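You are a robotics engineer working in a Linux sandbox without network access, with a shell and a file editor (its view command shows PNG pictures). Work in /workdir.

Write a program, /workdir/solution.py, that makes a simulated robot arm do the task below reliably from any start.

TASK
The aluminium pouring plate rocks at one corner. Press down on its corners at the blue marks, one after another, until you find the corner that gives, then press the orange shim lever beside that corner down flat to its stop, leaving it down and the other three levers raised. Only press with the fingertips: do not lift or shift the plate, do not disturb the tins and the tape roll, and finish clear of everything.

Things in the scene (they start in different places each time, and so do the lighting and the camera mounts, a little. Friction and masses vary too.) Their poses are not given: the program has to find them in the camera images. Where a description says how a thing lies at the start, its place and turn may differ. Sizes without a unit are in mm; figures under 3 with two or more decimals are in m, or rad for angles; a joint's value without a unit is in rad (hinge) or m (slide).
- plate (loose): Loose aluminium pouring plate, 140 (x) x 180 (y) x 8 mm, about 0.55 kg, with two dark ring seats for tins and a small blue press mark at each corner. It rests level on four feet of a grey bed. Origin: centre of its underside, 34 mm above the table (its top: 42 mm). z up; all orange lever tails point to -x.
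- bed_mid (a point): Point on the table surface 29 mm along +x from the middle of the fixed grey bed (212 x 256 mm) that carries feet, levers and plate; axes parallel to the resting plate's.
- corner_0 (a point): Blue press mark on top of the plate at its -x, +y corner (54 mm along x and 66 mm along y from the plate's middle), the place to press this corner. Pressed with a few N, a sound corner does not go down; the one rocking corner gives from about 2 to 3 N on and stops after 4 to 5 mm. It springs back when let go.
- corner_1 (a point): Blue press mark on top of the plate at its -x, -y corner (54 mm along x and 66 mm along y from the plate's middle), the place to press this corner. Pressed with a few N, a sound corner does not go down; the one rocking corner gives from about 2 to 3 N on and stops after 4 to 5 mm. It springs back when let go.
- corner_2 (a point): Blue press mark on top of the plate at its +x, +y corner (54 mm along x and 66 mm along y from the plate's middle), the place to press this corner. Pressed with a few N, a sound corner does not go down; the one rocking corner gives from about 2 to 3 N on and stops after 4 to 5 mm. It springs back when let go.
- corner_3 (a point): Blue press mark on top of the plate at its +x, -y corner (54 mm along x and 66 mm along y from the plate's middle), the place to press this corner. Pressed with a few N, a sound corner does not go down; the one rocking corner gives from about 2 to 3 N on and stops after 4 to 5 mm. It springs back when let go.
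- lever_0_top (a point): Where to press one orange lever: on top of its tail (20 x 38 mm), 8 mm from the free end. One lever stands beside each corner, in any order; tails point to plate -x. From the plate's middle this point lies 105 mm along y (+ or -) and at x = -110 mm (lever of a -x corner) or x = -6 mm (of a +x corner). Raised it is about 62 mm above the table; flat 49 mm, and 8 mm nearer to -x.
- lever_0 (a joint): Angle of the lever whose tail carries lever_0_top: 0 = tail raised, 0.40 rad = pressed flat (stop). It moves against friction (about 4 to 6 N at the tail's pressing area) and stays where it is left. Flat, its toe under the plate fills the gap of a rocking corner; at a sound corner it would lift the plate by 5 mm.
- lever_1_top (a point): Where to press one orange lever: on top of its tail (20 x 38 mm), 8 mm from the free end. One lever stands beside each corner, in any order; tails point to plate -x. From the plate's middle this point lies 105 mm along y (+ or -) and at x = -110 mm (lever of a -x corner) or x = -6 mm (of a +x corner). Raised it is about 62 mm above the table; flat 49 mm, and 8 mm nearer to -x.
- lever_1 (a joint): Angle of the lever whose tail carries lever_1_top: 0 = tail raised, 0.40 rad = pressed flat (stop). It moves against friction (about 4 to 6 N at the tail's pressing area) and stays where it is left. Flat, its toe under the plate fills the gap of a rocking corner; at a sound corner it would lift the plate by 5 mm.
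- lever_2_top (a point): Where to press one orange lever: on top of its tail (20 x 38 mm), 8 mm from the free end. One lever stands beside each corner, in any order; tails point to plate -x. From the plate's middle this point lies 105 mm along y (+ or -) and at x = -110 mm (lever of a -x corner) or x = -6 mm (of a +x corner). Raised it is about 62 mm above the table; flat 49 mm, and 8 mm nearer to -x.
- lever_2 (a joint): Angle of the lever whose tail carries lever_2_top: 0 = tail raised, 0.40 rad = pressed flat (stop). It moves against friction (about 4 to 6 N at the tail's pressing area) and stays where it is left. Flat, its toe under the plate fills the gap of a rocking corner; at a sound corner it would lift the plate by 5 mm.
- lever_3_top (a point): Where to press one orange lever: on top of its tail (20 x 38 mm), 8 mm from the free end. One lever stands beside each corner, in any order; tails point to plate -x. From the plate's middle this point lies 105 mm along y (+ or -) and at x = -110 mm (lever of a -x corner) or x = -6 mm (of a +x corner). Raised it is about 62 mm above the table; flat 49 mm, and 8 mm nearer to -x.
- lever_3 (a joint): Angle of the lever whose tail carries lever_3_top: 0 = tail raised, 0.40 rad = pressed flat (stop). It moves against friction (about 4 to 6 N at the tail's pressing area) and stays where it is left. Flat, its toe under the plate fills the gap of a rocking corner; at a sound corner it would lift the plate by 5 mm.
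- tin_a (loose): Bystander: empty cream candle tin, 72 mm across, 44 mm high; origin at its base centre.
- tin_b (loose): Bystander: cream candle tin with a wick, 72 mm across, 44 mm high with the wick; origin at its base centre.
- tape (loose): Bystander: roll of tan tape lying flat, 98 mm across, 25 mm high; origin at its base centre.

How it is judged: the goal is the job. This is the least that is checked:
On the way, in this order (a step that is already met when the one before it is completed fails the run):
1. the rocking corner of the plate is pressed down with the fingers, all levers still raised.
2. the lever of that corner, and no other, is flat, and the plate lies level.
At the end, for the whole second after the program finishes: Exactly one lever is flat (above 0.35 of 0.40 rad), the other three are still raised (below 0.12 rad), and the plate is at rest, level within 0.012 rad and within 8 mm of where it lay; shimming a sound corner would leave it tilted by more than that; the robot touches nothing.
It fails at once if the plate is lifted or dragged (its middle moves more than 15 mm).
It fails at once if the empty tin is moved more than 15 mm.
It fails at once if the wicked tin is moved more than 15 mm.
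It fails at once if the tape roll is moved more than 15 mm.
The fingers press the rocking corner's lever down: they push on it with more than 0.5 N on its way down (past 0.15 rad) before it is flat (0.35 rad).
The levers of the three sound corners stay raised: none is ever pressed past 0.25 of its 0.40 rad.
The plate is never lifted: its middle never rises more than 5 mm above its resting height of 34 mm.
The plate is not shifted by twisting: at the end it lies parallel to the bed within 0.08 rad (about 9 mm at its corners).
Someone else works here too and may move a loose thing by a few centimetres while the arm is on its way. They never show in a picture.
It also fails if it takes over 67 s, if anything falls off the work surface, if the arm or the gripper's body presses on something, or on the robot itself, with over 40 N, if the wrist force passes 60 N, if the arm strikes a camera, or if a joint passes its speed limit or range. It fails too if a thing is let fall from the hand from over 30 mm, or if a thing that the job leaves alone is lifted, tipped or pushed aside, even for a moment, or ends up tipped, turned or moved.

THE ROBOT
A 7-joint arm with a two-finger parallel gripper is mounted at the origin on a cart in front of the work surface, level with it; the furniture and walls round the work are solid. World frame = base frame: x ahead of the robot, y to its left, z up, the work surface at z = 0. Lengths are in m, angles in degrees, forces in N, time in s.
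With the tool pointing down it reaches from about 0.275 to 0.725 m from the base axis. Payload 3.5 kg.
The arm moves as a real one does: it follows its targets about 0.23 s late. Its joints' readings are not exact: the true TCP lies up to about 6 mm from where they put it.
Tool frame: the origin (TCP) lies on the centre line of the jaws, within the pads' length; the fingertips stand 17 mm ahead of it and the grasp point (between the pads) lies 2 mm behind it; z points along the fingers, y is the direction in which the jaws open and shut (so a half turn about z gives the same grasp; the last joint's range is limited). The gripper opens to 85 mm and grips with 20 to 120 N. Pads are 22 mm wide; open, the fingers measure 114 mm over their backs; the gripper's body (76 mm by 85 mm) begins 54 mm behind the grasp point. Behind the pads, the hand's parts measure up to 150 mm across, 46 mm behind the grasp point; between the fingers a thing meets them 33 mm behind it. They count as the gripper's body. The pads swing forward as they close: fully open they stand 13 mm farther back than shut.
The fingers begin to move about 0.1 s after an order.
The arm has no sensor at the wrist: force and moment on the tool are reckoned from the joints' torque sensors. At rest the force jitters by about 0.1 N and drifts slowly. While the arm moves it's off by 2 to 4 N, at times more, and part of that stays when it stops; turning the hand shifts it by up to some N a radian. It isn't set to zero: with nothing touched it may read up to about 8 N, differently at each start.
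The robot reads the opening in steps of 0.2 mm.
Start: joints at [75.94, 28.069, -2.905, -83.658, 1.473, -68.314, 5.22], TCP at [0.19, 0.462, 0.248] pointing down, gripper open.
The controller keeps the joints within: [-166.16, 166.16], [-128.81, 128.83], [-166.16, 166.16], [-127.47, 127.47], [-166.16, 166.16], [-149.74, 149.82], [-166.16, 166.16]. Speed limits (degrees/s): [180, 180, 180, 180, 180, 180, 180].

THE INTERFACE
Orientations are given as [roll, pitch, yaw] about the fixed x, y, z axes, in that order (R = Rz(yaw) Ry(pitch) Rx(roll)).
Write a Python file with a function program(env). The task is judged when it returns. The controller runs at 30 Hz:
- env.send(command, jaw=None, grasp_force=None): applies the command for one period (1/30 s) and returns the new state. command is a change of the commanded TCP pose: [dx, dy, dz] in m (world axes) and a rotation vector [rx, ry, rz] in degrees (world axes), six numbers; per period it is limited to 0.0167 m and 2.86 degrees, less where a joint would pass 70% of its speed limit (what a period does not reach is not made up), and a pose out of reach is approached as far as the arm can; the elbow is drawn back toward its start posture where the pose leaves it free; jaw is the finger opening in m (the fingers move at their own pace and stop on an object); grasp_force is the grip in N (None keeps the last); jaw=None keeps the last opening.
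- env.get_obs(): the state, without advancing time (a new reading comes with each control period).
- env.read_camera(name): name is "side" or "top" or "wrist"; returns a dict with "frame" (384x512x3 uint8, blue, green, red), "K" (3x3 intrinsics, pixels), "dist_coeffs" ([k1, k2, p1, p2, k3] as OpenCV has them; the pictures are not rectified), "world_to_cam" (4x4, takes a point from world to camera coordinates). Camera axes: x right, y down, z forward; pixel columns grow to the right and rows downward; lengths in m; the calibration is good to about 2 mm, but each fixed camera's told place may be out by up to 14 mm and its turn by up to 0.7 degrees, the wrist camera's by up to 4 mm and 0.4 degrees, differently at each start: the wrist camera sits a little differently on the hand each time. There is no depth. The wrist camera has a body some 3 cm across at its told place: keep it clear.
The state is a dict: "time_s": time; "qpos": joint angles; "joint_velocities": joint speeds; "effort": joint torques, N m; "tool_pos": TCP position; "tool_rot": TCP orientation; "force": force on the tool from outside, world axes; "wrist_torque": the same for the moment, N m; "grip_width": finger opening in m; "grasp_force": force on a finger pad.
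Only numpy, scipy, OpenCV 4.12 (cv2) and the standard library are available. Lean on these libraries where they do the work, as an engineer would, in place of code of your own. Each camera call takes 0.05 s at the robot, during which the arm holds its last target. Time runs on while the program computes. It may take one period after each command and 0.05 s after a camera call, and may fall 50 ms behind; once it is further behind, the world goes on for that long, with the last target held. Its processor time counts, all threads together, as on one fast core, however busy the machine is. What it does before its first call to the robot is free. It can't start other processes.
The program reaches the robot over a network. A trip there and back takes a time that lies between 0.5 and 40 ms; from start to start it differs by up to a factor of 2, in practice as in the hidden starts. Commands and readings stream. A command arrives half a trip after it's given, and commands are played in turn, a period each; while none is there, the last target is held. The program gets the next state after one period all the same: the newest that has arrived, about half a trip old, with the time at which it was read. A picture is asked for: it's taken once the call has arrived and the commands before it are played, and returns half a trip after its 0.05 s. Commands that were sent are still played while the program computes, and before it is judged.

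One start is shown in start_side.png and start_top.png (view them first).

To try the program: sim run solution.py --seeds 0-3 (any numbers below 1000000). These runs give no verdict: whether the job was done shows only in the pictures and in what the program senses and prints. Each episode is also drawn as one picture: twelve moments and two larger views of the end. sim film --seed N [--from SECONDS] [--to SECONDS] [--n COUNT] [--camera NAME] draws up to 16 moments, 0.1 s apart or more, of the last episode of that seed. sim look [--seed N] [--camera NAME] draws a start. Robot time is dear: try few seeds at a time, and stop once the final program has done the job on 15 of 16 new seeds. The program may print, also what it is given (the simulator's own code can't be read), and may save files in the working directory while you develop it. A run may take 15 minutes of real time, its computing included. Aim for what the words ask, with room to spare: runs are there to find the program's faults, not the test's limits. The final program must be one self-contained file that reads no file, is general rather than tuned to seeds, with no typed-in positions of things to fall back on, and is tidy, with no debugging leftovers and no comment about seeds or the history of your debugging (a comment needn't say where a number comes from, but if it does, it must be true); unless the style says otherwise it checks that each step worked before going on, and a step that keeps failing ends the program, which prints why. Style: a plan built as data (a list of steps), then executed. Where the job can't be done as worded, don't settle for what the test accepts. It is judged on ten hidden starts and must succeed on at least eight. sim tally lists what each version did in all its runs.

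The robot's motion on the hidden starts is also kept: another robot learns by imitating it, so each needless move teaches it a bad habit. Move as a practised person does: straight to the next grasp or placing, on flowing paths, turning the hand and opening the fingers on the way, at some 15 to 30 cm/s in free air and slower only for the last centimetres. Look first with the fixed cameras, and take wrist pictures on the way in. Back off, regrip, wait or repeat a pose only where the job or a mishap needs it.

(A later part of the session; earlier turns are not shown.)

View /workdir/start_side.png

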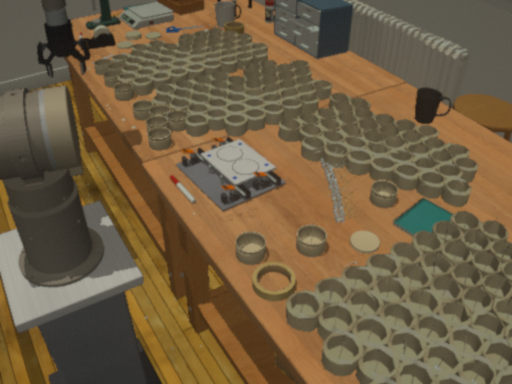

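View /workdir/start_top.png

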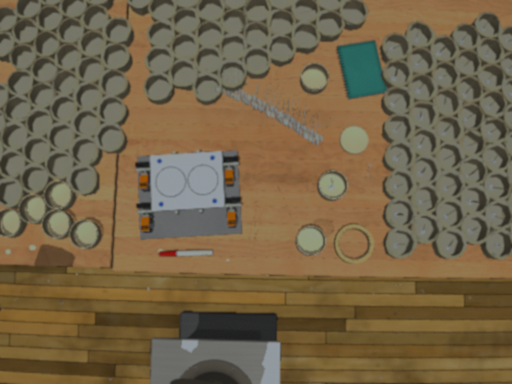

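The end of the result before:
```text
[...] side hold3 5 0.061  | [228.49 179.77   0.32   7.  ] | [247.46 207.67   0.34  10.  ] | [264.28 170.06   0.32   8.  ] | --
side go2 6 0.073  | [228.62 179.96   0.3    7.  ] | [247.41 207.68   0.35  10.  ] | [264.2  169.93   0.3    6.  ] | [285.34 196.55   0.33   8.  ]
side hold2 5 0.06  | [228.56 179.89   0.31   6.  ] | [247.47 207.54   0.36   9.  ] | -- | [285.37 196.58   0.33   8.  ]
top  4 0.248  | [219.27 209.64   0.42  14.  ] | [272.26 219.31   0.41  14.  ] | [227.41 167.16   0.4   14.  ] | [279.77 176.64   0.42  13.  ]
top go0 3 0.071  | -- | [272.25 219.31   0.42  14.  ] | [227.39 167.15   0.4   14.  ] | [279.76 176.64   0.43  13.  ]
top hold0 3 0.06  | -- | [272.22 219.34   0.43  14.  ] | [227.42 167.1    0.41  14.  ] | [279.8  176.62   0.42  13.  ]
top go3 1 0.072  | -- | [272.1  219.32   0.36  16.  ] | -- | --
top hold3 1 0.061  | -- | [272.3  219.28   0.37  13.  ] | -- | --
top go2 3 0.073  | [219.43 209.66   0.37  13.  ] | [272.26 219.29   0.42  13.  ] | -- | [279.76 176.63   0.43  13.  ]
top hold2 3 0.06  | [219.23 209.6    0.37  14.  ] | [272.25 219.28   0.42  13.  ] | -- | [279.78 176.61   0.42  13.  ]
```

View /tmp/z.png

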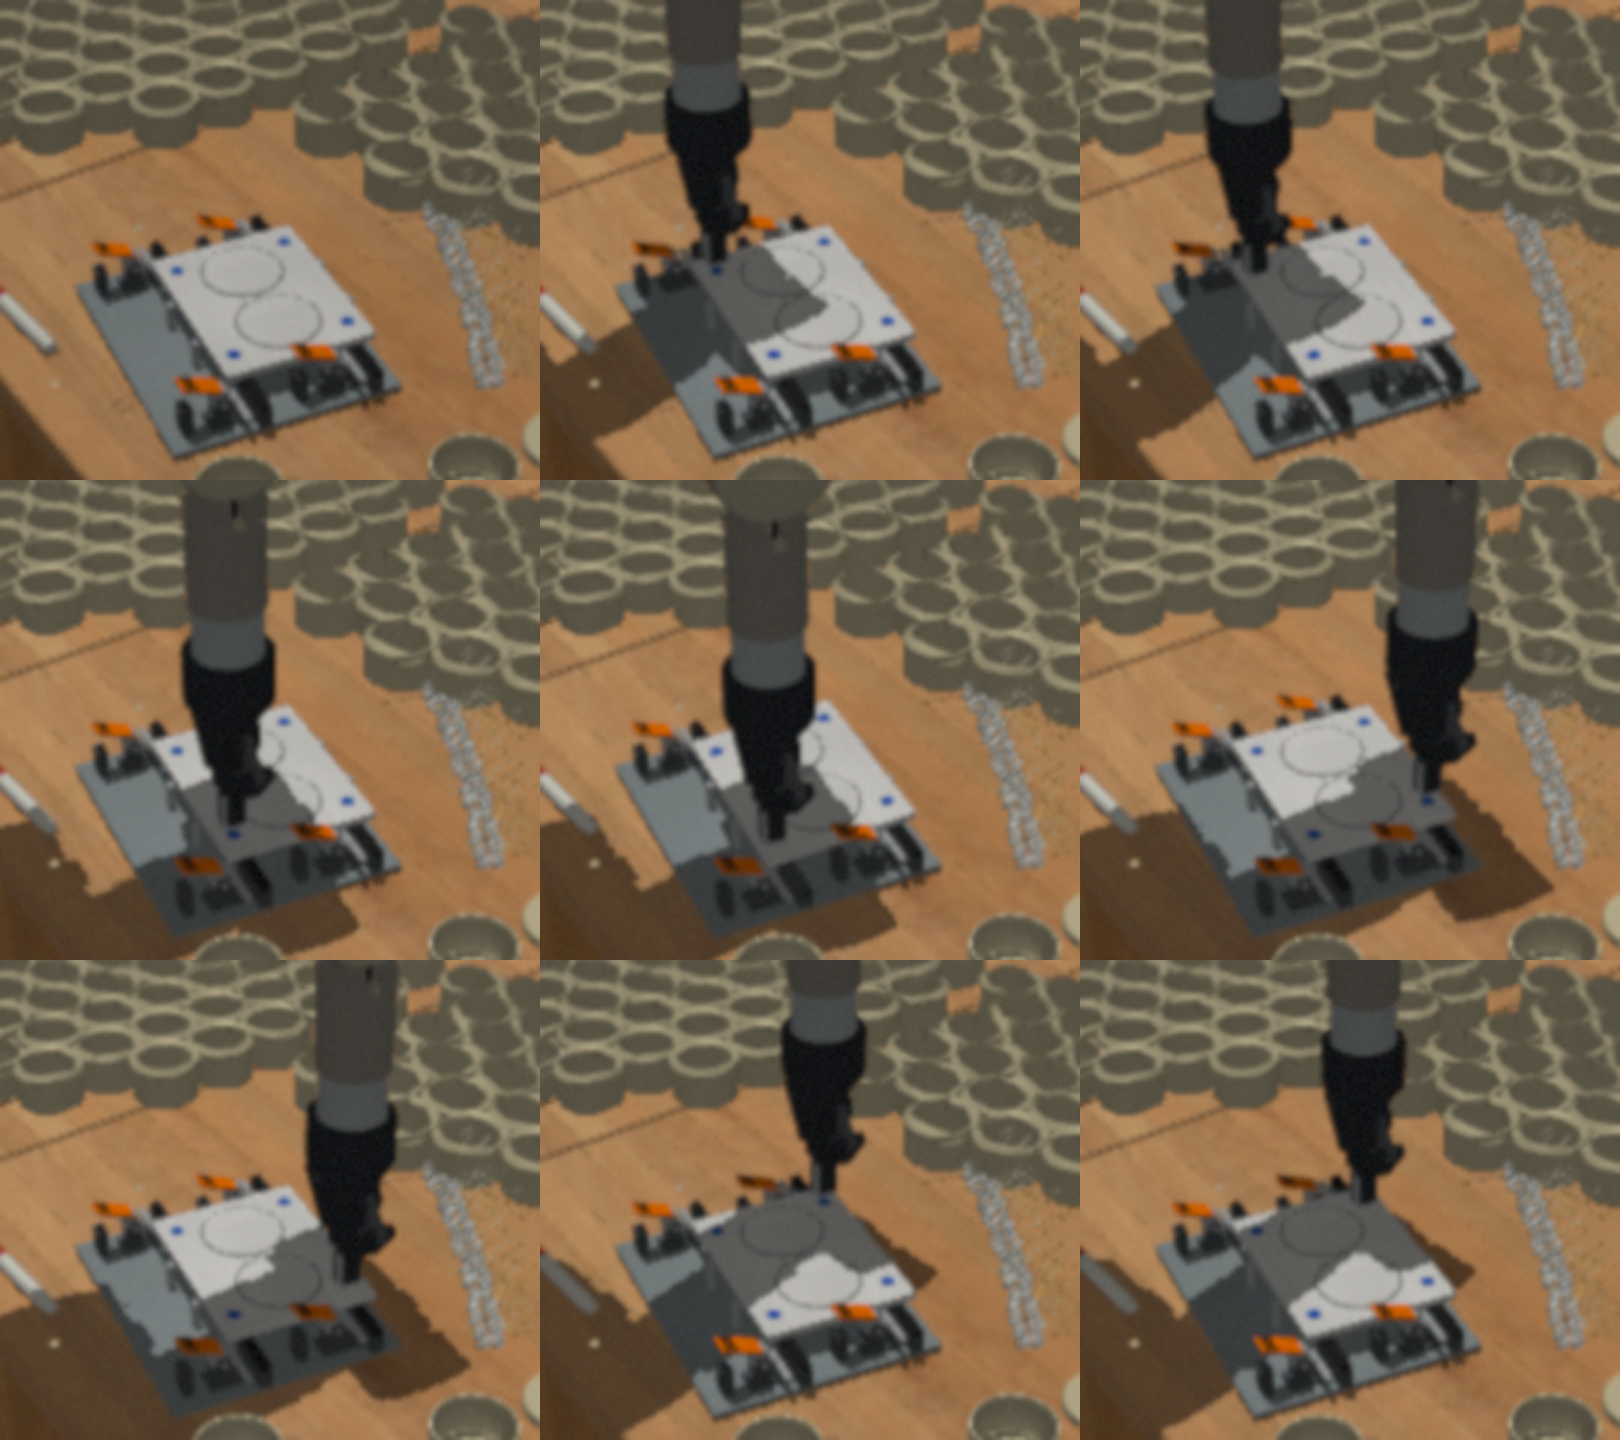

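```bash
cd /workdir; cat > solution.py <<'E'
"""Find the rocking corner of the pouring plate by pressing, then press its shim lever flat.

The top camera finds the plate and a wrist picture taken on the way in refines its pose.
The shut fingertips then press the marks in turn. A corner counts as rocking when two of
three independent signs agree: it resists softly before it stops, the side camera sees the
opposite corner rise, and it stops lower than another corner did.

Lengths are in m, forces in N, angles in rad. Positions of the arm are those of its fingertips.
"""
import itertools
from dataclasses import dataclass
from typing import Callable

import cv2
import numpy as np
from scipy import ndimage
from scipy.interpolate import BPoly
from scipy.optimize import least_squares
from scipy.spatial.distance import cdist, pdist
from scipy.spatial.transform import Rotation

UP = np.array([0.0, 0.0, 1.0])

# Plate and levers, in the plate's frame (origin in the middle of its top face).
PLATE_TOP = 0.042
MARKS = np.array([[-0.054, 0.066, 0], [-0.054, -0.066, 0], [0.054, 0.066, 0], [0.054, -0.066, 0]])
OPPOSITE = (3, 2, 1, 0)
ROCKING_TRAVEL = 0.0045
LEVER_TOPS = np.array([[-0.110, 0.105, 0.020], [-0.110, -0.105, 0.020],
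                       [-0.006, 0.105, 0.020], [-0.006, -0.105, 0.020]])
LEVER_FLAT = 0.007                                  # height of a flat tail
TAIL_END_RAISED = 0.023                             # height of a raised tail's free end
TAIL_OVERHANG = 0.008                               # from the pressing point to the free end
TAIL_END_RADIUS = 0.046                             # from the hinge to the free end
TOP_TO_HINGE = np.array([0.028, 0.0, -0.0262])      # follows from the raised and flat points

# Arm.
PERIOD = 1 / 30
TIP_AHEAD = 0.017
GRIP = 40.0
TRAVEL_SPEED = 0.28
LEVER_SPEED = 0.025
TOUCH_SPEED = 0.006
ACCELERATION = 0.7

# Approach and judgement.
CORNER_ORDER = (3, 1, 0, 2)     # the way in to the first leads over the plate
VIEW_HEIGHT = 0.145             # from here the wrist camera sees all four marks
CLEAR_HEIGHT = 0.085
HOVER_SEEN = 0.010              # above a plate whose height is known from pictures only
HOVER_FELT = 0.0055             # above a plate whose height has been felt
CORNER_FORCES = (5.5, 12.0)     # a press ends at the first if stalled, at the second in any case
LEVER_FORCES = (10.0, 22.0)
SOFT_FORCE = 1.3
MIN_GIVE = 0.0024


class StepFailed(Exception):
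    """A step's check did not pass."""


# ---------------------------------------------------------------- seeing

@dataclass
class Plate:
    centre: np.ndarray
    yaw: float

    def to_world(self, points):
        return Rotation.from_euler("z", self.yaw).apply(points) + self.centre


class Picture:
    """A camera frame, its calibration, and the centres of the blue spots in it."""

    def __init__(self, env, camera):
        shot = env.read_camera(camera)
        self.frame = shot["frame"].astype(np.float32)
        self.K = np.asarray(shot["K"], float)
        self.distortion = np.asarray(shot["dist_coeffs"], float)
        self.world_to_cam = np.asarray(shot["world_to_cam"], float)
        self.spots = self._blue_spots()

    def _blue_spots(self):
        blue, green, red = cv2.split(self.frame)
        blueness = (blue - np.maximum(green, red)) / (blue + 20)    # much the same in shadow
        _, _, boxes, _ = cv2.connectedComponentsWithStats((blueness > 0.17).astype(np.uint8))
        rows, columns = blueness.shape
        spots = []
        for x, y, width, height, area in boxes[1:]:
            left, top, right, bottom = x - 2, y - 2, x + width + 2, y + height + 2
            if area < 3 or left < 0 or top < 0 or right > columns or bottom > rows:
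                continue
            weights = np.clip(blueness[top:bottom, left:right] - 0.07, 0, None)
            row, column = ndimage.center_of_mass(weights)
            spots.append((left + column, top + row))
        return np.array(spots).reshape(-1, 2)

    def project(self, points):
        local = np.atleast_2d(points) @ self.world_to_cam[:3, :3].T + self.world_to_cam[:3, 3]
        return cv2.projectPoints(local, np.zeros(3), np.zeros(3), self.K, self.distortion)[0][:, 0]

    def spots_at_height(self, z):
        cam_to_world = np.linalg.inv(self.world_to_cam)
        flat = cv2.undistortPoints(self.spots[:, None], self.K, self.distortion)[:, 0]
        rays = np.c_[flat, np.ones(len(flat))] @ cam_to_world[:3, :3].T
        return cam_to_world[:3, 3] + rays * (z - cam_to_world[2, 3]) / rays[:, 2:]

    def orangeness(self, points):
        colours = [cv2.getRectSubPix(self.frame, (3, 3), tuple(pixel)) for pixel in self.project(points)]
        blue, _, red = np.reshape(colours, (-1, 3)).T
        return np.mean((red - blue) / (red + 20))

    def find_plate(self):
        """Return the plate's pose and the pixels of its marks, in the order of MARKS."""
        if len(self.spots) < 4:
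            raise StepFailed("fewer than four blue marks are in view")
        points = self.spots_at_height(PLATE_TOP)
        candidates = []
        for first, second in itertools.permutations(points, 2):
            side = second - first
            if abs(np.linalg.norm(side) - np.linalg.norm(MARKS[2] - MARKS[0])) > 0.012:
                continue
            yaw = np.arctan2(side[1], side[0])
            nearest = cdist(Plate(first, yaw).to_world(MARKS - MARKS[0]), points).argmin(axis=1)
            if np.abs(pdist(points[nearest]) - pdist(MARKS)).max() < 0.015:
                candidates.append((Plate(points[nearest].mean(axis=0), yaw), self.spots[nearest]))
        if not candidates:
            raise StepFailed("the blue spots in view do not form the plate's rectangle")
        # The marks look alike after a half turn; the levers do not.
        tails = LEVER_TOPS + [0.014, 0, -0.006]
        return max(candidates, key=lambda found: self.orangeness(found[0].to_world(tails)))

    def fit_plate(self):
        """Return the plate's pose from a close view, its height included."""
        guess, pixels = self.find_plate()
        fit = least_squares(lambda p: (self.project(Plate(p[:3], p[3]).to_world(MARKS)) - pixels).ravel(),
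                            np.r_[guess.centre, guess.yaw])
        if np.abs(fit.fun).max() > 3.0:
            raise StepFailed("the marks do not fit a level plate")
        return Plate(fit.x[:3], fit.x[3])

    def rise(self, point, pixel_at_rest):
        """How far the mark at a point has risen since it was seen at rest; NaN if it is hidden."""
        shifts = self.spots - pixel_at_rest
        shifts = shifts[np.linalg.norm(shifts, axis=1) < 4.0]
        if len(shifts) != 1:
            return np.nan
        low, high = self.project([point, point + 0.001 * UP])
        return 0.001 * (shifts[0] @ (high - low)) / np.sum((high - low) ** 2)


# ---------------------------------------------------------------- moving

class Arm:
    """Moves the shut fingertips, pointing down."""

    def __init__(self, env):
        self.env = env
        self.state = env.get_obs()
        self.target = self.tip
        self.rotation = Rotation.from_euler("xyz", self.state["tool_rot"], degrees=True)
        self.velocity = np.zeros(3)

    @property
    def tip(self):
        return np.asarray(self.state["tool_pos"]) - TIP_AHEAD * UP

    def send(self, target, turn=(0.0, 0.0, 0.0)):
        shift = target - self.target
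        self.state = self.env.send(np.r_[shift, np.degrees(turn)], jaw=0.0, grasp_force=GRIP)
        self.target, self.velocity = target, shift / PERIOD
        self.rotation = Rotation.from_rotvec(turn) * self.rotation

    def glide(self, controls, end_speed=0.0, yaw=None):
        """Follow a Bezier curve from here to the last control point, turning to yaw on the way."""
        curve = BPoly(np.array([self.target, *controls])[:, None], [0, 1])(np.linspace(0, 1, 200))
        along = np.r_[0, np.cumsum(np.linalg.norm(np.diff(curve, axis=0), axis=1))]
        speeding_up = self.velocity @ self.velocity + 2 * ACCELERATION * along
        slowing_down = end_speed ** 2 + 2 * ACCELERATION * (along[-1] - along)
        speed = np.clip(np.sqrt(np.minimum(speeding_up, slowing_down)), 1e-4, TRAVEL_SPEED)
        times = np.r_[0, np.cumsum(2 * np.diff(along) / (speed[1:] + speed[:-1]))]
        shares = np.linspace(0, 1, int(np.ceil(times[-1] / PERIOD)) + 1)
        targets = np.transpose([np.interp(shares[1:] * times[-1], times, axis) for axis in curve.T])
        turn = np.zeros(3)
        if yaw is not None:
            turn = (Rotation.from_euler("xyz", [np.pi, 0, yaw]) * self.rotation.inv()).as_rotvec()
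        for target, share in zip(targets, np.diff(3 * shares ** 2 - 2 * shares ** 3)):
            self.send(target, share * turn)

    def swoop(self, goal, end_speed, lift):
        """Come down onto goal from above, carrying on in flight or else lifting off first."""
        if np.linalg.norm(self.velocity[:2]) > TRAVEL_SPEED / 2:
            leaving = self.target + 0.18 * self.velocity
        else:
            leaving = np.r_[self.target[:2], max(self.target[2], goal[2] + lift)]
        arriving = goal + max(lift, (self.target[2] - goal[2]) / 2) * UP
        self.glide([leaving, arriving, goal], end_speed)

    def press(self, place_at, speed_at, floor, forces):
        """Go down until something stops the fingertips.

        place_at and speed_at give the target and the speed for a commanded height.
        Returns the heights passed and the upward forces read there.
        """
        stalled_force, greatest_force = forces
        trace = []
        while self.target[2] > floor:
            self.send(place_at(self.target[2] - speed_at(self.target[2]) * PERIOD))
            trace.append((self.state["time_s"], self.tip[2], self.state["force"][2]))
            if len(trace) < 3:
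                continue
            time, height, force = np.transpose(trace)
            # The force reading has no fixed zero, so the way down serves as one.
            push = force[-1] - np.percentile(force, 25)
            stalled = height[-3] - height[-1] < 0.5 * TOUCH_SPEED * (time[-1] - time[-3])
            if push > (stalled_force if stalled else greatest_force):
                # The target leads the arm; taking the lead back keeps the push light.
                self.send(np.r_[self.target[:2], height[-1] - 0.0003])
                return height, force
        raise StepFailed("the fingertips met no stop")


# ---------------------------------------------------------------- the job

@dataclass
class CornerPress:
    stop: float         # height at which the corner stopped the fingertips
    resistance: float   # force over the last millimetres before the stop
    rise: float         # of the opposite corner; NaN if it was hidden


class Job:
    """The steps of the plan and what they have found out."""

    def __init__(self, env):
        self.env = env
        self.arm = Arm(env)
        self.plate = None
        self.marks_at_rest = None
        self.hover = HOVER_SEEN
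        self.presses = {}
        self.rocking = None

    def still_searching(self):
        return self.rocking is None

    def locate_plate(self):
        self.plate, _ = Picture(self.env, "top").find_plate()
        _, self.marks_at_rest = Picture(self.env, "side").find_plate()

    def fly_over_plate(self):
        hand_yaw = (self.plate.yaw + np.pi / 2) % np.pi - np.pi / 2
        self.arm.glide([self.plate.centre + VIEW_HEIGHT * UP], TRAVEL_SPEED, hand_yaw)
        if np.linalg.norm(self.arm.tip - self.arm.target) > 0.5 * TRAVEL_SPEED:
            raise StepFailed("the arm is more than half a second behind its target")

    def refine_plate(self):
        self.plate = Picture(self.env, "wrist").fit_plate()

    def press_corner(self, corner):
        mark = self.plate.to_world(MARKS[corner])
        self.arm.swoop(mark + self.hover * UP, TOUCH_SPEED, lift=0.022)
        height, force = self.arm.press(lambda z: np.r_[mark[:2], z], lambda z: TOUCH_SPEED,
                                       mark[2] - ROCKING_TRAVEL - self.hover - 0.002, CORNER_FORCES)
        rise = self._rises()[OPPOSITE[corner]]
        if np.linalg.norm(self.arm.tip[:2] - mark[:2]) > 0.005 or height[-1] > mark[2] + self.hover:
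            raise StepFailed("the fingertips were stopped away from the mark")

        above_stop = height - height[-1]
        giving = force[(above_stop > 0.001) & (above_stop < 0.0033)]
        free = force[(above_stop > 0.005) & (above_stop < 0.007)]
        resistance = np.median(giving) - np.median(free) if len(giving) and len(free) else np.nan
        self.presses[corner] = CornerPress(height[-1], resistance, rise)
        print(f"corner {corner}: stop at {1000 * height[-1]:.1f} mm, {resistance:.1f} N before it, "
              f"opposite corner up {1000 * rise:.1f} mm")
        self._judge_corners()

    def _rises(self):
        picture = Picture(self.env, "side")
        return np.array([picture.rise(mark, pixel)
                         for mark, pixel in zip(self.plate.to_world(MARKS), self.marks_at_rest)])

    def _judge_corners(self):
        """Name the rocking corner if the signs agree, and take the plate's height from touch."""
        highest = max(press.stop for press in self.presses.values())
        signs = {corner: np.count_nonzero([press.resistance > SOFT_FORCE, press.rise > MIN_GIVE,
                                           highest - press.stop > MIN_GIVE])
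                 for corner, press in self.presses.items()}
        rocking = [corner for corner in signs if signs[corner] >= 2]
        levels = [self.presses[corner].stop for corner in signs if signs[corner] == 0]
        if len(rocking) == 1:
            self.rocking = rocking[0]
            levels = levels or [self.presses[self.rocking].stop + ROCKING_TRAVEL]
        if levels:
            self.plate.centre[2] = np.median(levels)
            self.hover = HOVER_FELT

    def confirm_corner(self):
        if self.still_searching():
            raise StepFailed("no one corner clearly gives, so all levers stay raised")
        print(f"corner {self.rocking} rocks")

    def press_lever(self):
        hinge = LEVER_TOPS[self.rocking] + TOP_TO_HINGE
        level = self.plate.centre[2]
        flat = level + LEVER_FLAT

        def place_at(z):
            # The fingertips bear on the tail's free end and follow its arc, so as not to slide.
            above_hinge = min(z - level, TAIL_END_RAISED + 0.002) - hinge[2]
            reach = np.sqrt(TAIL_END_RADIUS ** 2 - above_hinge ** 2)
            return self.plate.to_world([hinge[0] - reach + TAIL_OVERHANG, hinge[1], z - level])

        def speed_at(z):
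            return np.interp(z - flat, [0.001, 0.006], [TOUCH_SPEED, LEVER_SPEED])

        self.arm.swoop(place_at(level + TAIL_END_RAISED + 0.007), LEVER_SPEED, lift=0.016)
        height, _ = self.arm.press(place_at, speed_at, flat - 0.006, LEVER_FORCES)
        gap = height[-1] - flat
        print(f"lever {self.rocking}: stop {1000 * gap:+.1f} mm from its flat height")
        if abs(gap) > 0.002:
            raise StepFailed("the lever did not stop at its flat height")

    def withdraw(self):
        clear = self.plate.centre[2] + CLEAR_HEIGHT
        if self.arm.target[2] < clear:
            self.arm.glide([np.r_[self.arm.target[:2], clear]])
        for _ in range(30):
            if self.arm.tip[2] > clear - 0.005:
                return
            self.arm.send(self.arm.target)
        raise StepFailed("the hand did not come clear")

    def confirm_level(self):
        rises = self._rises()
        seen = rises[np.isfinite(rises)]
        if len(seen) < 2 or np.abs(seen).max() > MIN_GIVE:
            raise StepFailed("the plate is not seen lying as it lay")
        print(f"plate level: {len(seen)} marks seen within {1000 * np.abs(seen).max():.1f} mm of their rest")


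@dataclass
class Step:
    name: str
    action: Callable
    args: tuple = ()
    tries: int = 1
    needed: Callable = lambda: True


def build_plan(job):
    search = [Step(f"press corner {corner}", job.press_corner, (corner,), tries=2, needed=job.still_searching)
              for corner in CORNER_ORDER]
    return [
        Step("locate the plate", job.locate_plate, tries=3),
        Step("fly over the plate", job.fly_over_plate),
        Step("refine the plate's pose", job.refine_plate, tries=3),
        *search,
        *search,    # a second round, in case the first was not conclusive
        Step("confirm the rocking corner", job.confirm_corner),
        Step("press its lever flat", job.press_lever, tries=2),
        Step("withdraw", job.withdraw),
        Step("confirm that the plate is level", job.confirm_level, tries=2),
    ]


def execute(step):
    """Run a step until it passes its check or its tries are used up; return whether it passed."""
    for attempt in range(1, step.tries + 1):
        try:
            step.action(*step.args)
            return True
        except StepFailed as reason:
            print(f"{step.name}, try {attempt} of {step.tries}: {reason}")
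    return False


def program(env):
    job = Job(env)
    for step in build_plan(job):
        if step.needed() and not execute(step):
            print(f"stopped: could not {step.name}")
            if job.plate is not None:
                execute(Step("withdraw", job.withdraw))
            return
    print("done")
E
cat > dev/tail.py <<'E'

_program=program
def program(env):
    import pickle
    log=[];pics=[]
    class W:
        def get_obs(s): return env.get_obs()
        def send(s,c,**k):
            o=env.send(c,**k); log.append((c,o)); return o
        def read_camera(s,n):
            c=env.read_camera(n); pics.append((n,len(log),c)); return c
    try: _program(W()); W().read_camera("wrist")
    finally:
        name="dev/log_%d.pkl"%(pics[0][2]["frame"].sum()%100000); print(name)
        pickle.dump((log,pics),open(name,"wb"))
E
cat solution.py dev/tail.py > dev/logged.py
python3 - <<'E'
import pickle,time,solution as S
log,pics,P=pickle.load(open("dev/r1.pkl","rb"))
class E:
    def __init__(s,c): s.c=c
    def read_camera(s,n): return s.c
for t,n,c,o in pics:
    if t in("","look"):
        t0=time.time(); p=S.Picture(E(c),n); pl=p.fit_plate() if n=="wrist" else p.find_plate()[0]
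        T=S.LEVER_TOPS+[.014,0,-.006]
        print(n,pl,time.time()-t0,p.orangeness(pl.to_world(T)),p.orangeness(S.Plate(pl.centre,pl.yaw+3.1416).to_world(T)))
E
```

```text
top Plate(centre=array([ 0.54515694, -0.06715684,  0.042     ]), yaw=np.float64(-0.1830472819486091)) 0.029273033142089844 0.83891463 0.58914435
side Plate(centre=array([ 0.52450995, -0.07194846,  0.042     ]), yaw=np.float64(-0.18391742654312182)) 0.015853166580200195 0.8140408 0.59687346
wrist Plate(centre=array([ 0.53857311, -0.06940567,  0.04511262]), yaw=np.float64(-0.17914880595799249)) 0.029781579971313477 0.46111685 0.13662745
```

```bash
cd /workdir; python3 - <<'E'
s=open("solution.py").read()
def rep(a,b):
    global s
    assert s.count(a)==1,a
    s=s.replace(a,b)
rep("def find_plate(self):","def find_plate(self, known_yaw=None):")
rep("""        # The marks look alike after a half turn; the levers do not.
""","""        # The marks look alike after a half turn: an earlier view decides, or else the levers.
        if known_yaw is not None:
            return max(candidates, key=lambda found: np.cos(found[0].yaw - known_yaw))
""")
rep("def fit_plate(self):","def fit_plate(self, known_yaw):")
rep("guess, pixels = self.find_plate()","guess, pixels = self.find_plate(known_yaw)")
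rep('"side").find_plate()','"side").find_plate(self.plate.yaw)')
rep('''"wrist").fit_plate()
''','''"wrist").fit_plate(self.plate.yaw)

    def widen_view(self):
        self.arm.glide([self.arm.target + [-0.02, 0.0, 0.04]])
        self.arm.settle()
''')
rep("""        for _ in range(30):
            if self.arm.tip[2] > clear - 0.005:
                return
            self.arm.send(self.arm.target)
        raise StepFailed("the hand did not come clear")
""","""        self.arm.settle()
""")
rep("""    def press(self, place_at""","""    def settle(self):
        \"\"\"Let the arm catch up with its target.\"\"\"
        for _ in range(30):
            if np.linalg.norm(self.tip - self.target) < 0.005:
                return
            self.send(self.target)
        raise StepFailed("the arm did not reach its target")

    def press(self, place_at""")
rep("""    needed: Callable = lambda: True
""","""    needed: Callable = lambda: True
    before_retry: Callable = lambda: None
""")
rep("job.refine_plate, tries=3)","job.refine_plate, tries=3, before_retry=job.widen_view)")
rep("""        try:
            step.action""","""        try:
            if attempt > 1:
                step.before_retry()
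            step.action""")
open("solution.py","w").write(s)
E
cat solution.py dev/tail.py > dev/logged.py; sim run dev/logged.py --seeds 0-1
```

```text
seed 0: ran (13.37 s)
  peaks (forces smoothed over 0.04 s; joint_speed as a share of its limit): {'wrist_N': 18.64, 'joint_speed': 0.26}
  printed:
    corner 3: stop at 43.6 mm, 0.3 N before it, opposite corner up 0.0 mm
    corner 1: stop at 39.1 mm, 3.6 N before it, opposite corner up 4.2 mm
    corner 1 rocks
    lever 1: stop -0.7 mm from its flat height
    plate level: 3 marks seen within 0.1 mm of their rest
    done
    dev/log_94018.pkl
seed 1: ran (14.22 s)
  peaks (forces smoothed over 0.04 s; joint_speed as a share of its limit): {'wrist_N': 19.88, 'joint_speed': 0.26}
  printed:
    corner 3: stop at 43.8 mm, 1.5 N before it, opposite corner up 0.1 mm
    corner 1: stop at 39.4 mm, 2.9 N before it, opposite corner up nan mm
    corner 1 rocks
    lever 1: stop -0.8 mm from its flat height
    plate level: 3 marks seen within 0.1 mm of their rest
    done
    dev/log_91756.pkl
seed 0 drawn, picture: /workdir/pics/film_4_0.png
seed 1 drawn, picture: /workdir/pics/film_4_1.png
2 run
```

View /workdir/pics/film_4_1.png

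```bash
cd /workdir; cat > dev/a3.py <<'E'
import pickle,numpy as np,cv2,sys
np.set_printoptions(suppress=True,linewidth=160)
log,pics=pickle.load(open(sys.argv[1],"rb"))
c=np.cumsum([l[0][:3] for l in log],0)+log[0][1]["tool_pos"]
for i in range(0,len(log),2):
    o=log[i][1]
    if i>60: print("%.2f"%o["time_s"],"v%.0f"%(np.linalg.norm(log[i][0][:3])*3e4),"cz %.1f"%(c[i,2]*1e3-17),np.round(o["tool_pos"]*1e3-[0,0,17],1),np.round(o["force"],1),[p[0] for p in pics if p[1] in(i,i+1)] or "")
w=[p[2]["frame"] for p in pics if p[0]=="wrist"]
cv2.imwrite("/tmp/z.png",np.hstack(w))
E
python3 dev/a3.py dev/log_91756.pkl
```

View /tmp/z.png

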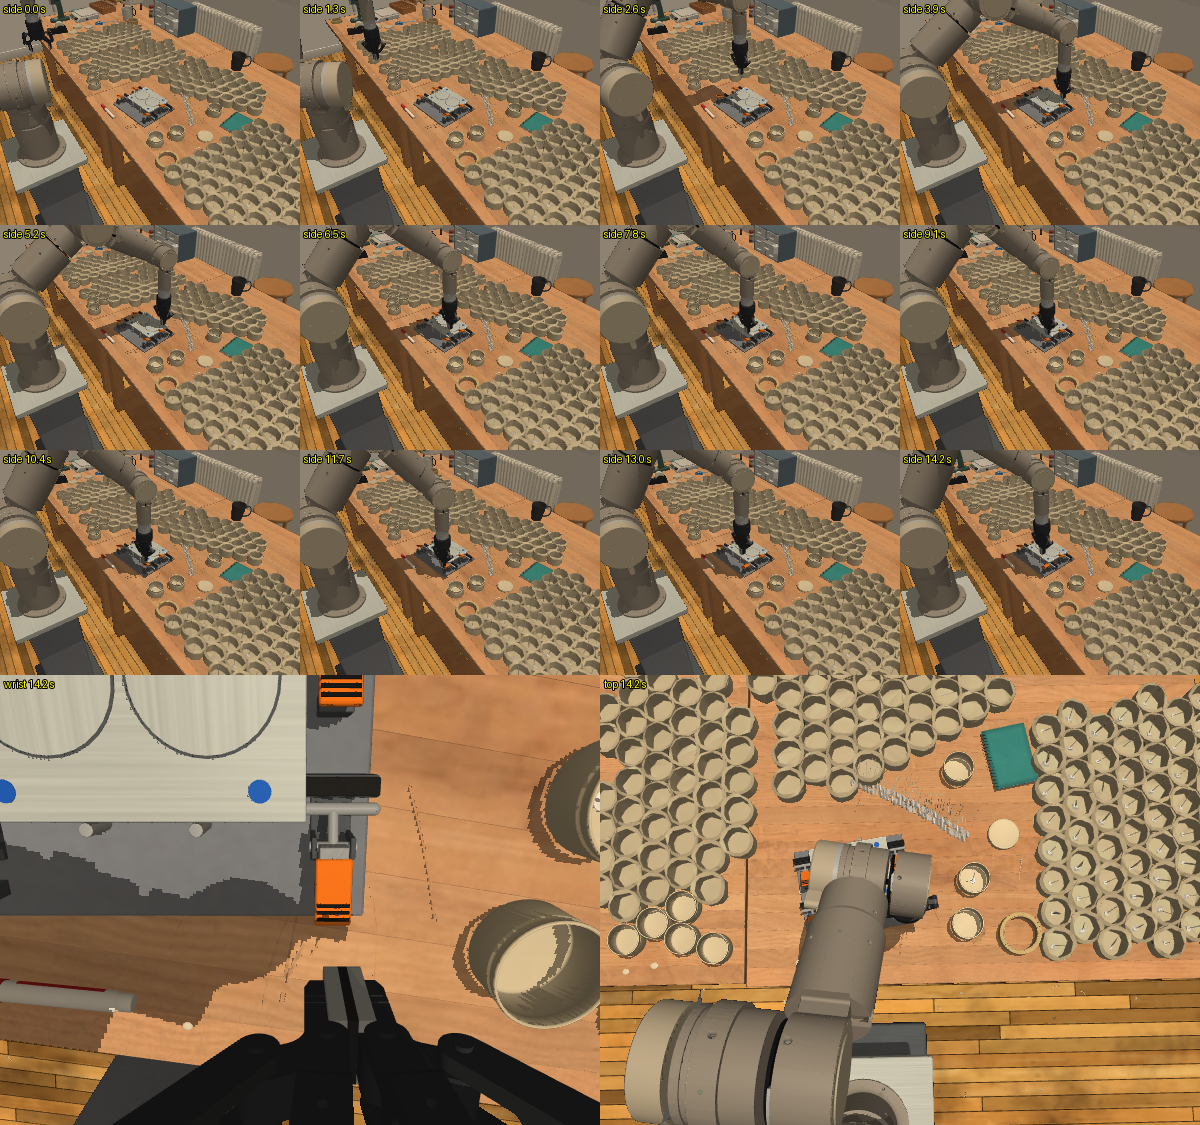

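```text
2.23 v279 cz 189.9 [489.5 112.1 196.5] [-3.9 -4.1 -1.3] 
2.30 v279 cz 188.5 [501.3  98.5 194.8] [-5.8 -3.  -1.6] 
2.37 v279 cz 187.0 [513.3  84.3 193.3] [-5.  -3.8 -2.3] ['wrist']
2.51 v273 cz 183.3 [538.5  54.4 190. ] [-5.5 -3.6 -2.3] 
2.58 v273 cz 175.9 [547.1  43.1 188.4] [-5.2 -4.3 -2.1] 
2.64 v273 cz 165.9 [555.   34.9 187.3] [-5.9 -2.6 -0.9] 
2.71 v273 cz 153.7 [564.4  24.7 184.6] [-5.9 -2.4 -0.8] 
2.77 v273 cz 140.0 [574.8  13.8 179.3] [-6.3 -3.7 -0.6] 
2.84 v273 cz 125.0 [584.8   3.4 171.1] [-5.2 -3.8 -0.1] 
2.91 v273 cz 108.9 [593.7  -6.6 160.6] [-6.1 -4.1 -0.8] 
2.98 v238 cz 93.4 [602.8 -15.5 148.2] [-5.2 -4.2 -0.2] 
3.04 v194 cz 80.2 [610.8 -23.3 134.3] [-4.  -3.4 -0.1] 
3.11 v150 cz 69.6 [617.4 -29.9 119.4] [-4.8 -4.4 -1.6] 
3.17 v105 cz 61.8 [622.3 -34.9 104.3] [-4.1 -4.8 -0.4] 
3.24 v61 cz 57.0 [625.7 -38.4  90.4] [-4.2 -4.2 -2.3] 
3.31 v21 cz 55.2 [628.  -40.6  78.6] [-5.6 -4.7 -1.4] 
3.38 v6 cz 54.8 [630.2 -41.2  69.9] [-5.4 -3.8 -1.4] 
3.44 v6 cz 54.4 [632.4 -40.9  64.3] [-5.6 -4.2 -0.8] 
3.51 v6 cz 54.0 [633.9 -40.7  61.2] [-4.4 -3.3 -1.4] 
3.58 v6 cz 53.6 [634.4 -40.7  59.1] [-3.5 -3.  -1.1] 
3.64 v6 cz 53.2 [634.4 -40.8  57.6] [-3.6 -3.6 -1.7] 
3.71 v6 cz 52.8 [634.5 -40.8  56.5] [-3.9 -3.3 -2.1] 
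3.77 v6 cz 52.4 [634.5 -40.8  55.6] [-4.2 -2.8 -2.5] 
3.84 v6 cz 52.0 [634.4 -40.9  54.7] [-4.5 -2.6 -2.4] 
3.91 v6 cz 51.6 [634.3 -40.9  53.9] [-4.6 -2.9 -1.6] 
3.98 v6 cz 51.2 [634.1 -40.9  53.1] [-4.6 -3.  -1.5] 
4.04 v6 cz 50.8 [634.  -41.   52.4] [-4.9 -2.8 -1.7] 
4.11 v6 cz 50.4 [633.8 -41.   51.6] [-4.3 -2.5 -2.3] 
4.17 v6 cz 50.0 [633.7 -41.   50.9] [-4.6 -2.9 -1.8] 
4.24 v6 cz 49.6 [633.6 -41.   50.2] [-4.6 -3.1 -2. ] 
4.31 v6 cz 49.2 [633.4 -41.   49.6] [-4.8 -3.  -2.1] 
4.38 v6 cz 48.8 [633.5 -41.   49.4] [-5.3 -2.9 -2.1] 
4.44 v6 cz 48.4 [633.8 -41.   49.5] [-5.4 -3.3 -2.2] 
4.51 v6 cz 48.0 [633.9 -41.   49.4] [-5.4 -3.6 -2.3] 
4.58 v6 cz 47.6 [634.  -41.   49.1] [-5.2 -3.4 -2.3] 
4.64 v6 cz 47.2 [634.  -41.   48.8] [-5.6 -3.7 -1.9] 
4.71 v6 cz 46.8 [634.  -41.   48.4] [-5.6 -3.6 -2.2] 
4.78 v6 cz 46.4 [634. -41.  48.] [-5.6 -3.3 -1.6] 
4.84 v6 cz 46.0 [634.  -41.   47.6] [-5.3 -3.5 -1.4] 
4.91 v6 cz 45.6 [634.  -41.   47.3] [-5.5 -3.7 -1.2] 
4.97 v6 cz 45.2 [634.  -41.   46.9] [-5.3 -4.1 -1.4] 
5.04 v6 cz 44.8 [634.  -41.   46.5] [-5.3 -3.8 -1. ] 
5.11 v6 cz 44.4 [634.  -41.   46.1] [-5.2 -3.9 -0.8] 
5.17 v6 cz 44.0 [634.  -41.   45.7] [-5.2 -3.6 -0.5] 
5.24 v6 cz 43.6 [634.  -41.   45.3] [-5.2 -3.3 -0.4] 
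5.31 v6 cz 43.2 [634.  -41.   44.9] [-5.1 -3.2 -0.3] 
5.38 v6 cz 42.8 [634.  -41.   44.5] [-5.1 -3.4 -0.2] 
5.44 v6 cz 42.4 [634.  -41.   44.1] [-5.2 -3.8  0.2] 
5.51 v6 cz 42.0 [634.1 -41.   43.8] [-6.2 -3.2  4. ] 
5.58 v53 cz 43.5 [634.1 -41.   43.7] [-7.4 -2.9  7.2] ['side']
5.72 v83 cz 48.3 [634.1 -41.   43.7] [-8.3 -2.8  7.8] 
5.79 v126 cz 54.8 [634.1 -41.   43.8] [-7.3 -3.6  3.7] 
5.86 v169 cz 60.9 [634.1 -40.9  44.3] [-5.  -4.2 -1. ] 
5.92 v212 cz 65.8 [632.7 -41.1  46.9] [-5.3 -3.  -1.9] 
5.99 v255 cz 69.1 [629.4 -41.2  51.7] [-5.1 -3.9 -1.7] 
6.06 v268 cz 70.4 [622.7 -42.4  57.2] [-2.4 -3.7 -2. ] 
6.12 v232 cz 69.9 [613.5 -44.9  62.4] [-3.5 -4.  -2.2] 
6.19 v189 cz 67.9 [601.1 -47.1  66.5] [-4.3 -4.1 -2.1] 
6.26 v146 cz 64.8 [586.8 -49.3  69.1] [-4.7 -3.3 -1.4] 
6.33 v102 cz 60.8 [572.2 -51.7  70.2] [-5.  -3.5 -1.5] 
6.39 v59 cz 57.0 [559.  -53.8  69.7] [-5.8 -4.3 -0.2] 
6.46 v17 cz 55.2 [548.  -55.5  67.8] [-4.1 -4.2 -1.6] 
6.53 v6 cz 54.8 [539.8 -56.8  65. ] [-3.4 -4.9 -1.1] 
6.59 v6 cz 54.4 [534.4 -57.5  61.9] [-3.3 -4.1 -1.5] 
6.66 v6 cz 54.0 [531.6 -57.8  59.5] [-3.4 -3.6 -0.9] 
6.72 v6 cz 53.6 [530.5 -57.7  58.2] [-3.7 -3.9 -0.7] 
6.79 v6 cz 53.2 [530.1 -57.8  57.6] [-3.3 -3.9 -0.5] 
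6.86 v6 cz 52.8 [529.5 -57.8  56.7] [-3.2 -3.4 -0.5] 
6.92 v6 cz 52.4 [528.8 -57.8  55.6] [-2.9 -3.5 -0.8] 
6.99 v6 cz 52.0 [528.3 -57.7  54.6] [-2.5 -3.5 -0.2] 
7.06 v6 cz 51.6 [528.  -57.8  53.9] [-2.5 -4.2 -0.5] 
7.12 v6 cz 51.2 [527.8 -57.8  53.3] [-3.2 -4.5 -0.2] 
7.19 v6 cz 50.8 [527.6 -57.8  52.8] [-3.4 -4.4 -0.4] 
7.26 v6 cz 50.4 [527.5 -57.9  52.3] [-3.6 -4.5 -0.4] 
7.33 v6 cz 50.0 [527.4 -57.9  51.9] [-3.9 -4.5 -0.2] 
7.39 v6 cz 49.6 [527.4 -57.9  51.5] [-4.  -4.9 -0.1] 
7.46 v6 cz 49.2 [527.3 -57.9  51.1] [-4.5 -4.7 -0.2] 
7.53 v6 cz 48.8 [527.3 -57.9  50.7] [-4.8 -4.6  0. ] 
7.59 v6 cz 48.4 [527.2 -57.8  50.3] [-4.5 -4.6 -0. ] 
7.66 v6 cz 48.0 [527.3 -57.4  49.8] [-4.3 -4.9 -0.3] 
7.72 v6 cz 47.6 [527.3 -57.   49.3] [-3.9 -4.7  0. ] 
7.79 v6 cz 47.2 [527.3 -57.2  48.9] [-3.9 -4.7  0.2] 
7.86 v6 cz 46.8 [527.3 -57.5  48.5] [-4.  -4.9  0.2] 
7.92 v6 cz 46.4 [527.3 -57.6  48.1] [-4.2 -5.   0.1] 
7.99 v6 cz 46.0 [527.3 -57.7  47.7] [-3.5 -5.1  0.6] 
8.06 v6 cz 45.6 [527.3 -57.7  47.3] [-3.9 -4.9  0.6] 
8.12 v6 cz 45.2 [527.3 -57.8  46.9] [-3.7 -5.   0.7] 
8.19 v6 cz 44.8 [527.3 -57.8  46.5] [-3.6 -4.7  0.8] 
8.26 v6 cz 44.4 [527.4 -57.8  46.1] [-4.1 -4.7  0.6] 
8.32 v6 cz 44.0 [527.4 -57.8  45.7] [-3.9 -4.9  0.8] 
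8.39 v6 cz 43.6 [527.4 -57.8  45.3] [-4.2 -4.9  0.7] 
8.46 v6 cz 43.2 [527.4 -57.8  44.9] [-4.4 -4.8  0.6] 
8.53 v6 cz 42.8 [527.4 -57.8  44.5] [-4.4 -4.7  0.6] 
8.59 v6 cz 42.4 [527.4 -57.8  44.1] [-4.5 -4.8  0.7] 
8.66 v6 cz 42.0 [527.4 -57.8  43.7] [-4.7 -4.7  0.7] 
8.72 v6 cz 41.6 [527.4 -57.8  43.4] [-5.3 -4.4  2.6] 
8.79 v6 cz 41.2 [527.3 -57.8  43. ] [-5.5 -4.1  2.9] 
8.86 v6 cz 40.8 [527.3 -57.9  42.6] [-5.9 -4.3  3.6] 
8.93 v6 cz 40.4 [527.3 -57.9  42.2] [-6.1 -4.5  3.6] 
8.99 v6 cz 40.0 [527.3 -57.9  41.8] [-6.3 -4.2  3.4] 
9.06 v6 cz 39.6 [527.3 -57.9  41.4] [-6.2 -4.5  3.6] 
9.12 v6 cz 39.2 [527.2 -57.9  40.9] [-6.5 -5.2  3.8] 
9.19 v6 cz 38.8 [527.2 -58.   40.5] [-6.4 -5.3  4.3] 
9.26 v6 cz 38.4 [527.2 -58.   40.1] [-6.6 -5.1  4.4] 
9.32 v6 cz 38.0 [527.2 -58.   39.7] [-6.9 -4.8  4.5] 
9.39 v6 cz 37.6 [527.2 -58.   39.4] [-7.8 -4.5  8. ] 
9.46 v52 cz 39.1 [527.2 -58.   39.3] [-8.7 -4.1 11.8] ['side']
9.60 v82 cz 43.9 [527.3 -58.   39.2] [-9.9 -3.2 15.9] 
9.67 v125 cz 51.4 [527.2 -58.   39.2] [-9.9 -3.1 16.2] 
9.73 v168 cz 61.1 [527.2 -58.   39.4] [-5.9 -4.6  7.9] 
9.80 v211 cz 71.5 [526.5 -57.8  41.3] [-4.3 -4.8  0.9] 
9.87 v246 cz 79.6 [524.8 -58.1  46.7] [-5.5 -4.6 -3.7] 
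9.93 v206 cz 83.0 [523.5 -59.8  55.1] [-4.7 -3.6 -3.2] 
10.00 v163 cz 82.9 [520.1 -65.2  65.1] [-3.2 -3.2 -2.7] 
10.07 v120 cz 80.6 [513.2 -73.6  73.5] [-3.3 -4.  -1.2] 
10.13 v77 cz 76.8 [504.4 -82.7  78.9] [-3.2 -4.7  0. ] 
10.20 v35 cz 73.9 [495.9 -90.5  80.8] [-2.9 -4.1 -1.5] 
10.27 v25 cz 72.2 [489.7 -96.5  80. ] [-4.4 -5.1 -1.5] 
10.33 v25 cz 70.6 [ 485.3 -100.3   77.7] [-4.6 -4.4 -1.4] 
10.40 v25 cz 68.9 [ 482.9 -102.1   75.8] [-4.3 -4.6 -1.2] 
10.47 v33 cz 67.2 [ 482.6 -103.1   74.7] [-3.3 -3.8 -0. ] 
10.53 v32 cz 65.6 [ 482.  -103.5   72.8] [-3.9 -3.1 -0.4] 
10.60 v31 cz 63.9 [ 481.1 -103.8   70.8] [-3.1 -3.4 -1.1] 
10.67 v30 cz 62.2 [ 479.9 -104.1   68.8] [-3.5 -4.  -1. ] 
10.73 v29 cz 60.6 [ 478.5 -104.5   67. ] [-3.2 -4.5 -0.9] 
10.80 v28 cz 58.9 [ 477.3 -104.8   65.3] [-3.2 -4.8 -0. ] 
10.87 v28 cz 57.2 [ 476.6 -105.1   64. ] [-2.9 -3.   4.2] 
10.93 v25 cz 55.6 [ 475.4 -105.3   62.3] [-3.7 -3.4  3.3] 
11.00 v19 cz 54.4 [ 474.2 -105.5   60.6] [-3.9 -2.9  3.5] 
11.07 v14 cz 53.4 [ 473.2 -105.6   58.8] [-3.9 -2.6  3.3] 
11.13 v11 cz 52.7 [ 472.3 -105.8   57.1] [-4.7 -2.8  2.5] 
11.20 v8 cz 52.1 [ 471.6 -105.9   55.7] [-5.1 -3.2  3.3] 
11.27 v6 cz 51.7 [ 471.1 -106.    54.5] [-5.7 -3.6  2.8] 
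11.33 v6 cz 51.3 [ 470.7 -106.1   53.6] [-5.8 -3.5  3.2] 
11.40 v6 cz 50.9 [ 470.4 -106.1   52.9] [-5.8 -3.1  3.5] 
11.47 v6 cz 50.5 [ 470.3 -106.2   52.4] [-5.7 -3.3  3.4] 
11.53 v6 cz 50.1 [ 470.2 -106.4   51.9] [-5.5 -3.5  3.5] 
11.60 v6 cz 49.7 [ 470.2 -106.5   51.5] [-5.7 -2.9  3.3] 
11.67 v6 cz 49.3 [ 470.1 -106.5   51.1] [-5.6 -3.5  3. ] 
11.73 v6 cz 48.9 [ 470.1 -106.7   50.7] [-5.3 -3.4  2.8] 
11.80 v6 cz 48.5 [ 469.9 -106.7   50.3] [-6.1 -3.   3.8] 
11.87 v6 cz 48.1 [ 469.9 -106.8   50.1] [-6.8 -2.   9.1] 
11.93 v57 cz 49.8 [ 469.9 -106.8   50. ] [-7.5 -1.1 13.7] 
12.00 v86 cz 54.8 [ 469.9 -106.9   49.9] [-8.1 -0.2 17.4] 
12.07 v128 cz 62.7 [ 469.8 -106.9   49.9] [-7.7 -0.6 16.3] 
12.13 v170 cz 73.3 [ 469.8 -106.8   50. ] [-2.9 -2.4  5.7] 
12.20 v212 cz 86.7 [ 467.4 -106.7   51.8] [-4.7 -4.8 -3.7] 
12.27 v199 cz 100.6 [ 466.1 -106.6   57.7] [-4.9 -4.9 -3. ] 
12.33 v157 cz 111.8 [ 467.1 -106.3   67.4] [-4.3 -5.2 -2.6] 
12.40 v115 cz 120.2 [ 468.4 -106.5   79.3] [-4.6 -4.9 -2.4] 
12.47 v73 cz 125.8 [ 468.9 -106.5   91.3] [-4.6 -3.9 -0.9] 
12.53 v31 cz 128.5 [ 469.3 -106.6  102.4] [-4.7 -3.9 -1. ] 
12.60 v0 cz 128.9 [ 469.5 -106.6  111.7] [-5.2 -3.6 -1.1] 
12.67 v0 cz 128.9 [ 469.6 -106.7  118.8] [-5.3 -3.1 -0.1] 
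12.73 v0 cz 128.9 [ 469.6 -106.6  123.3] [-5.3 -3.9 -0.7]
```

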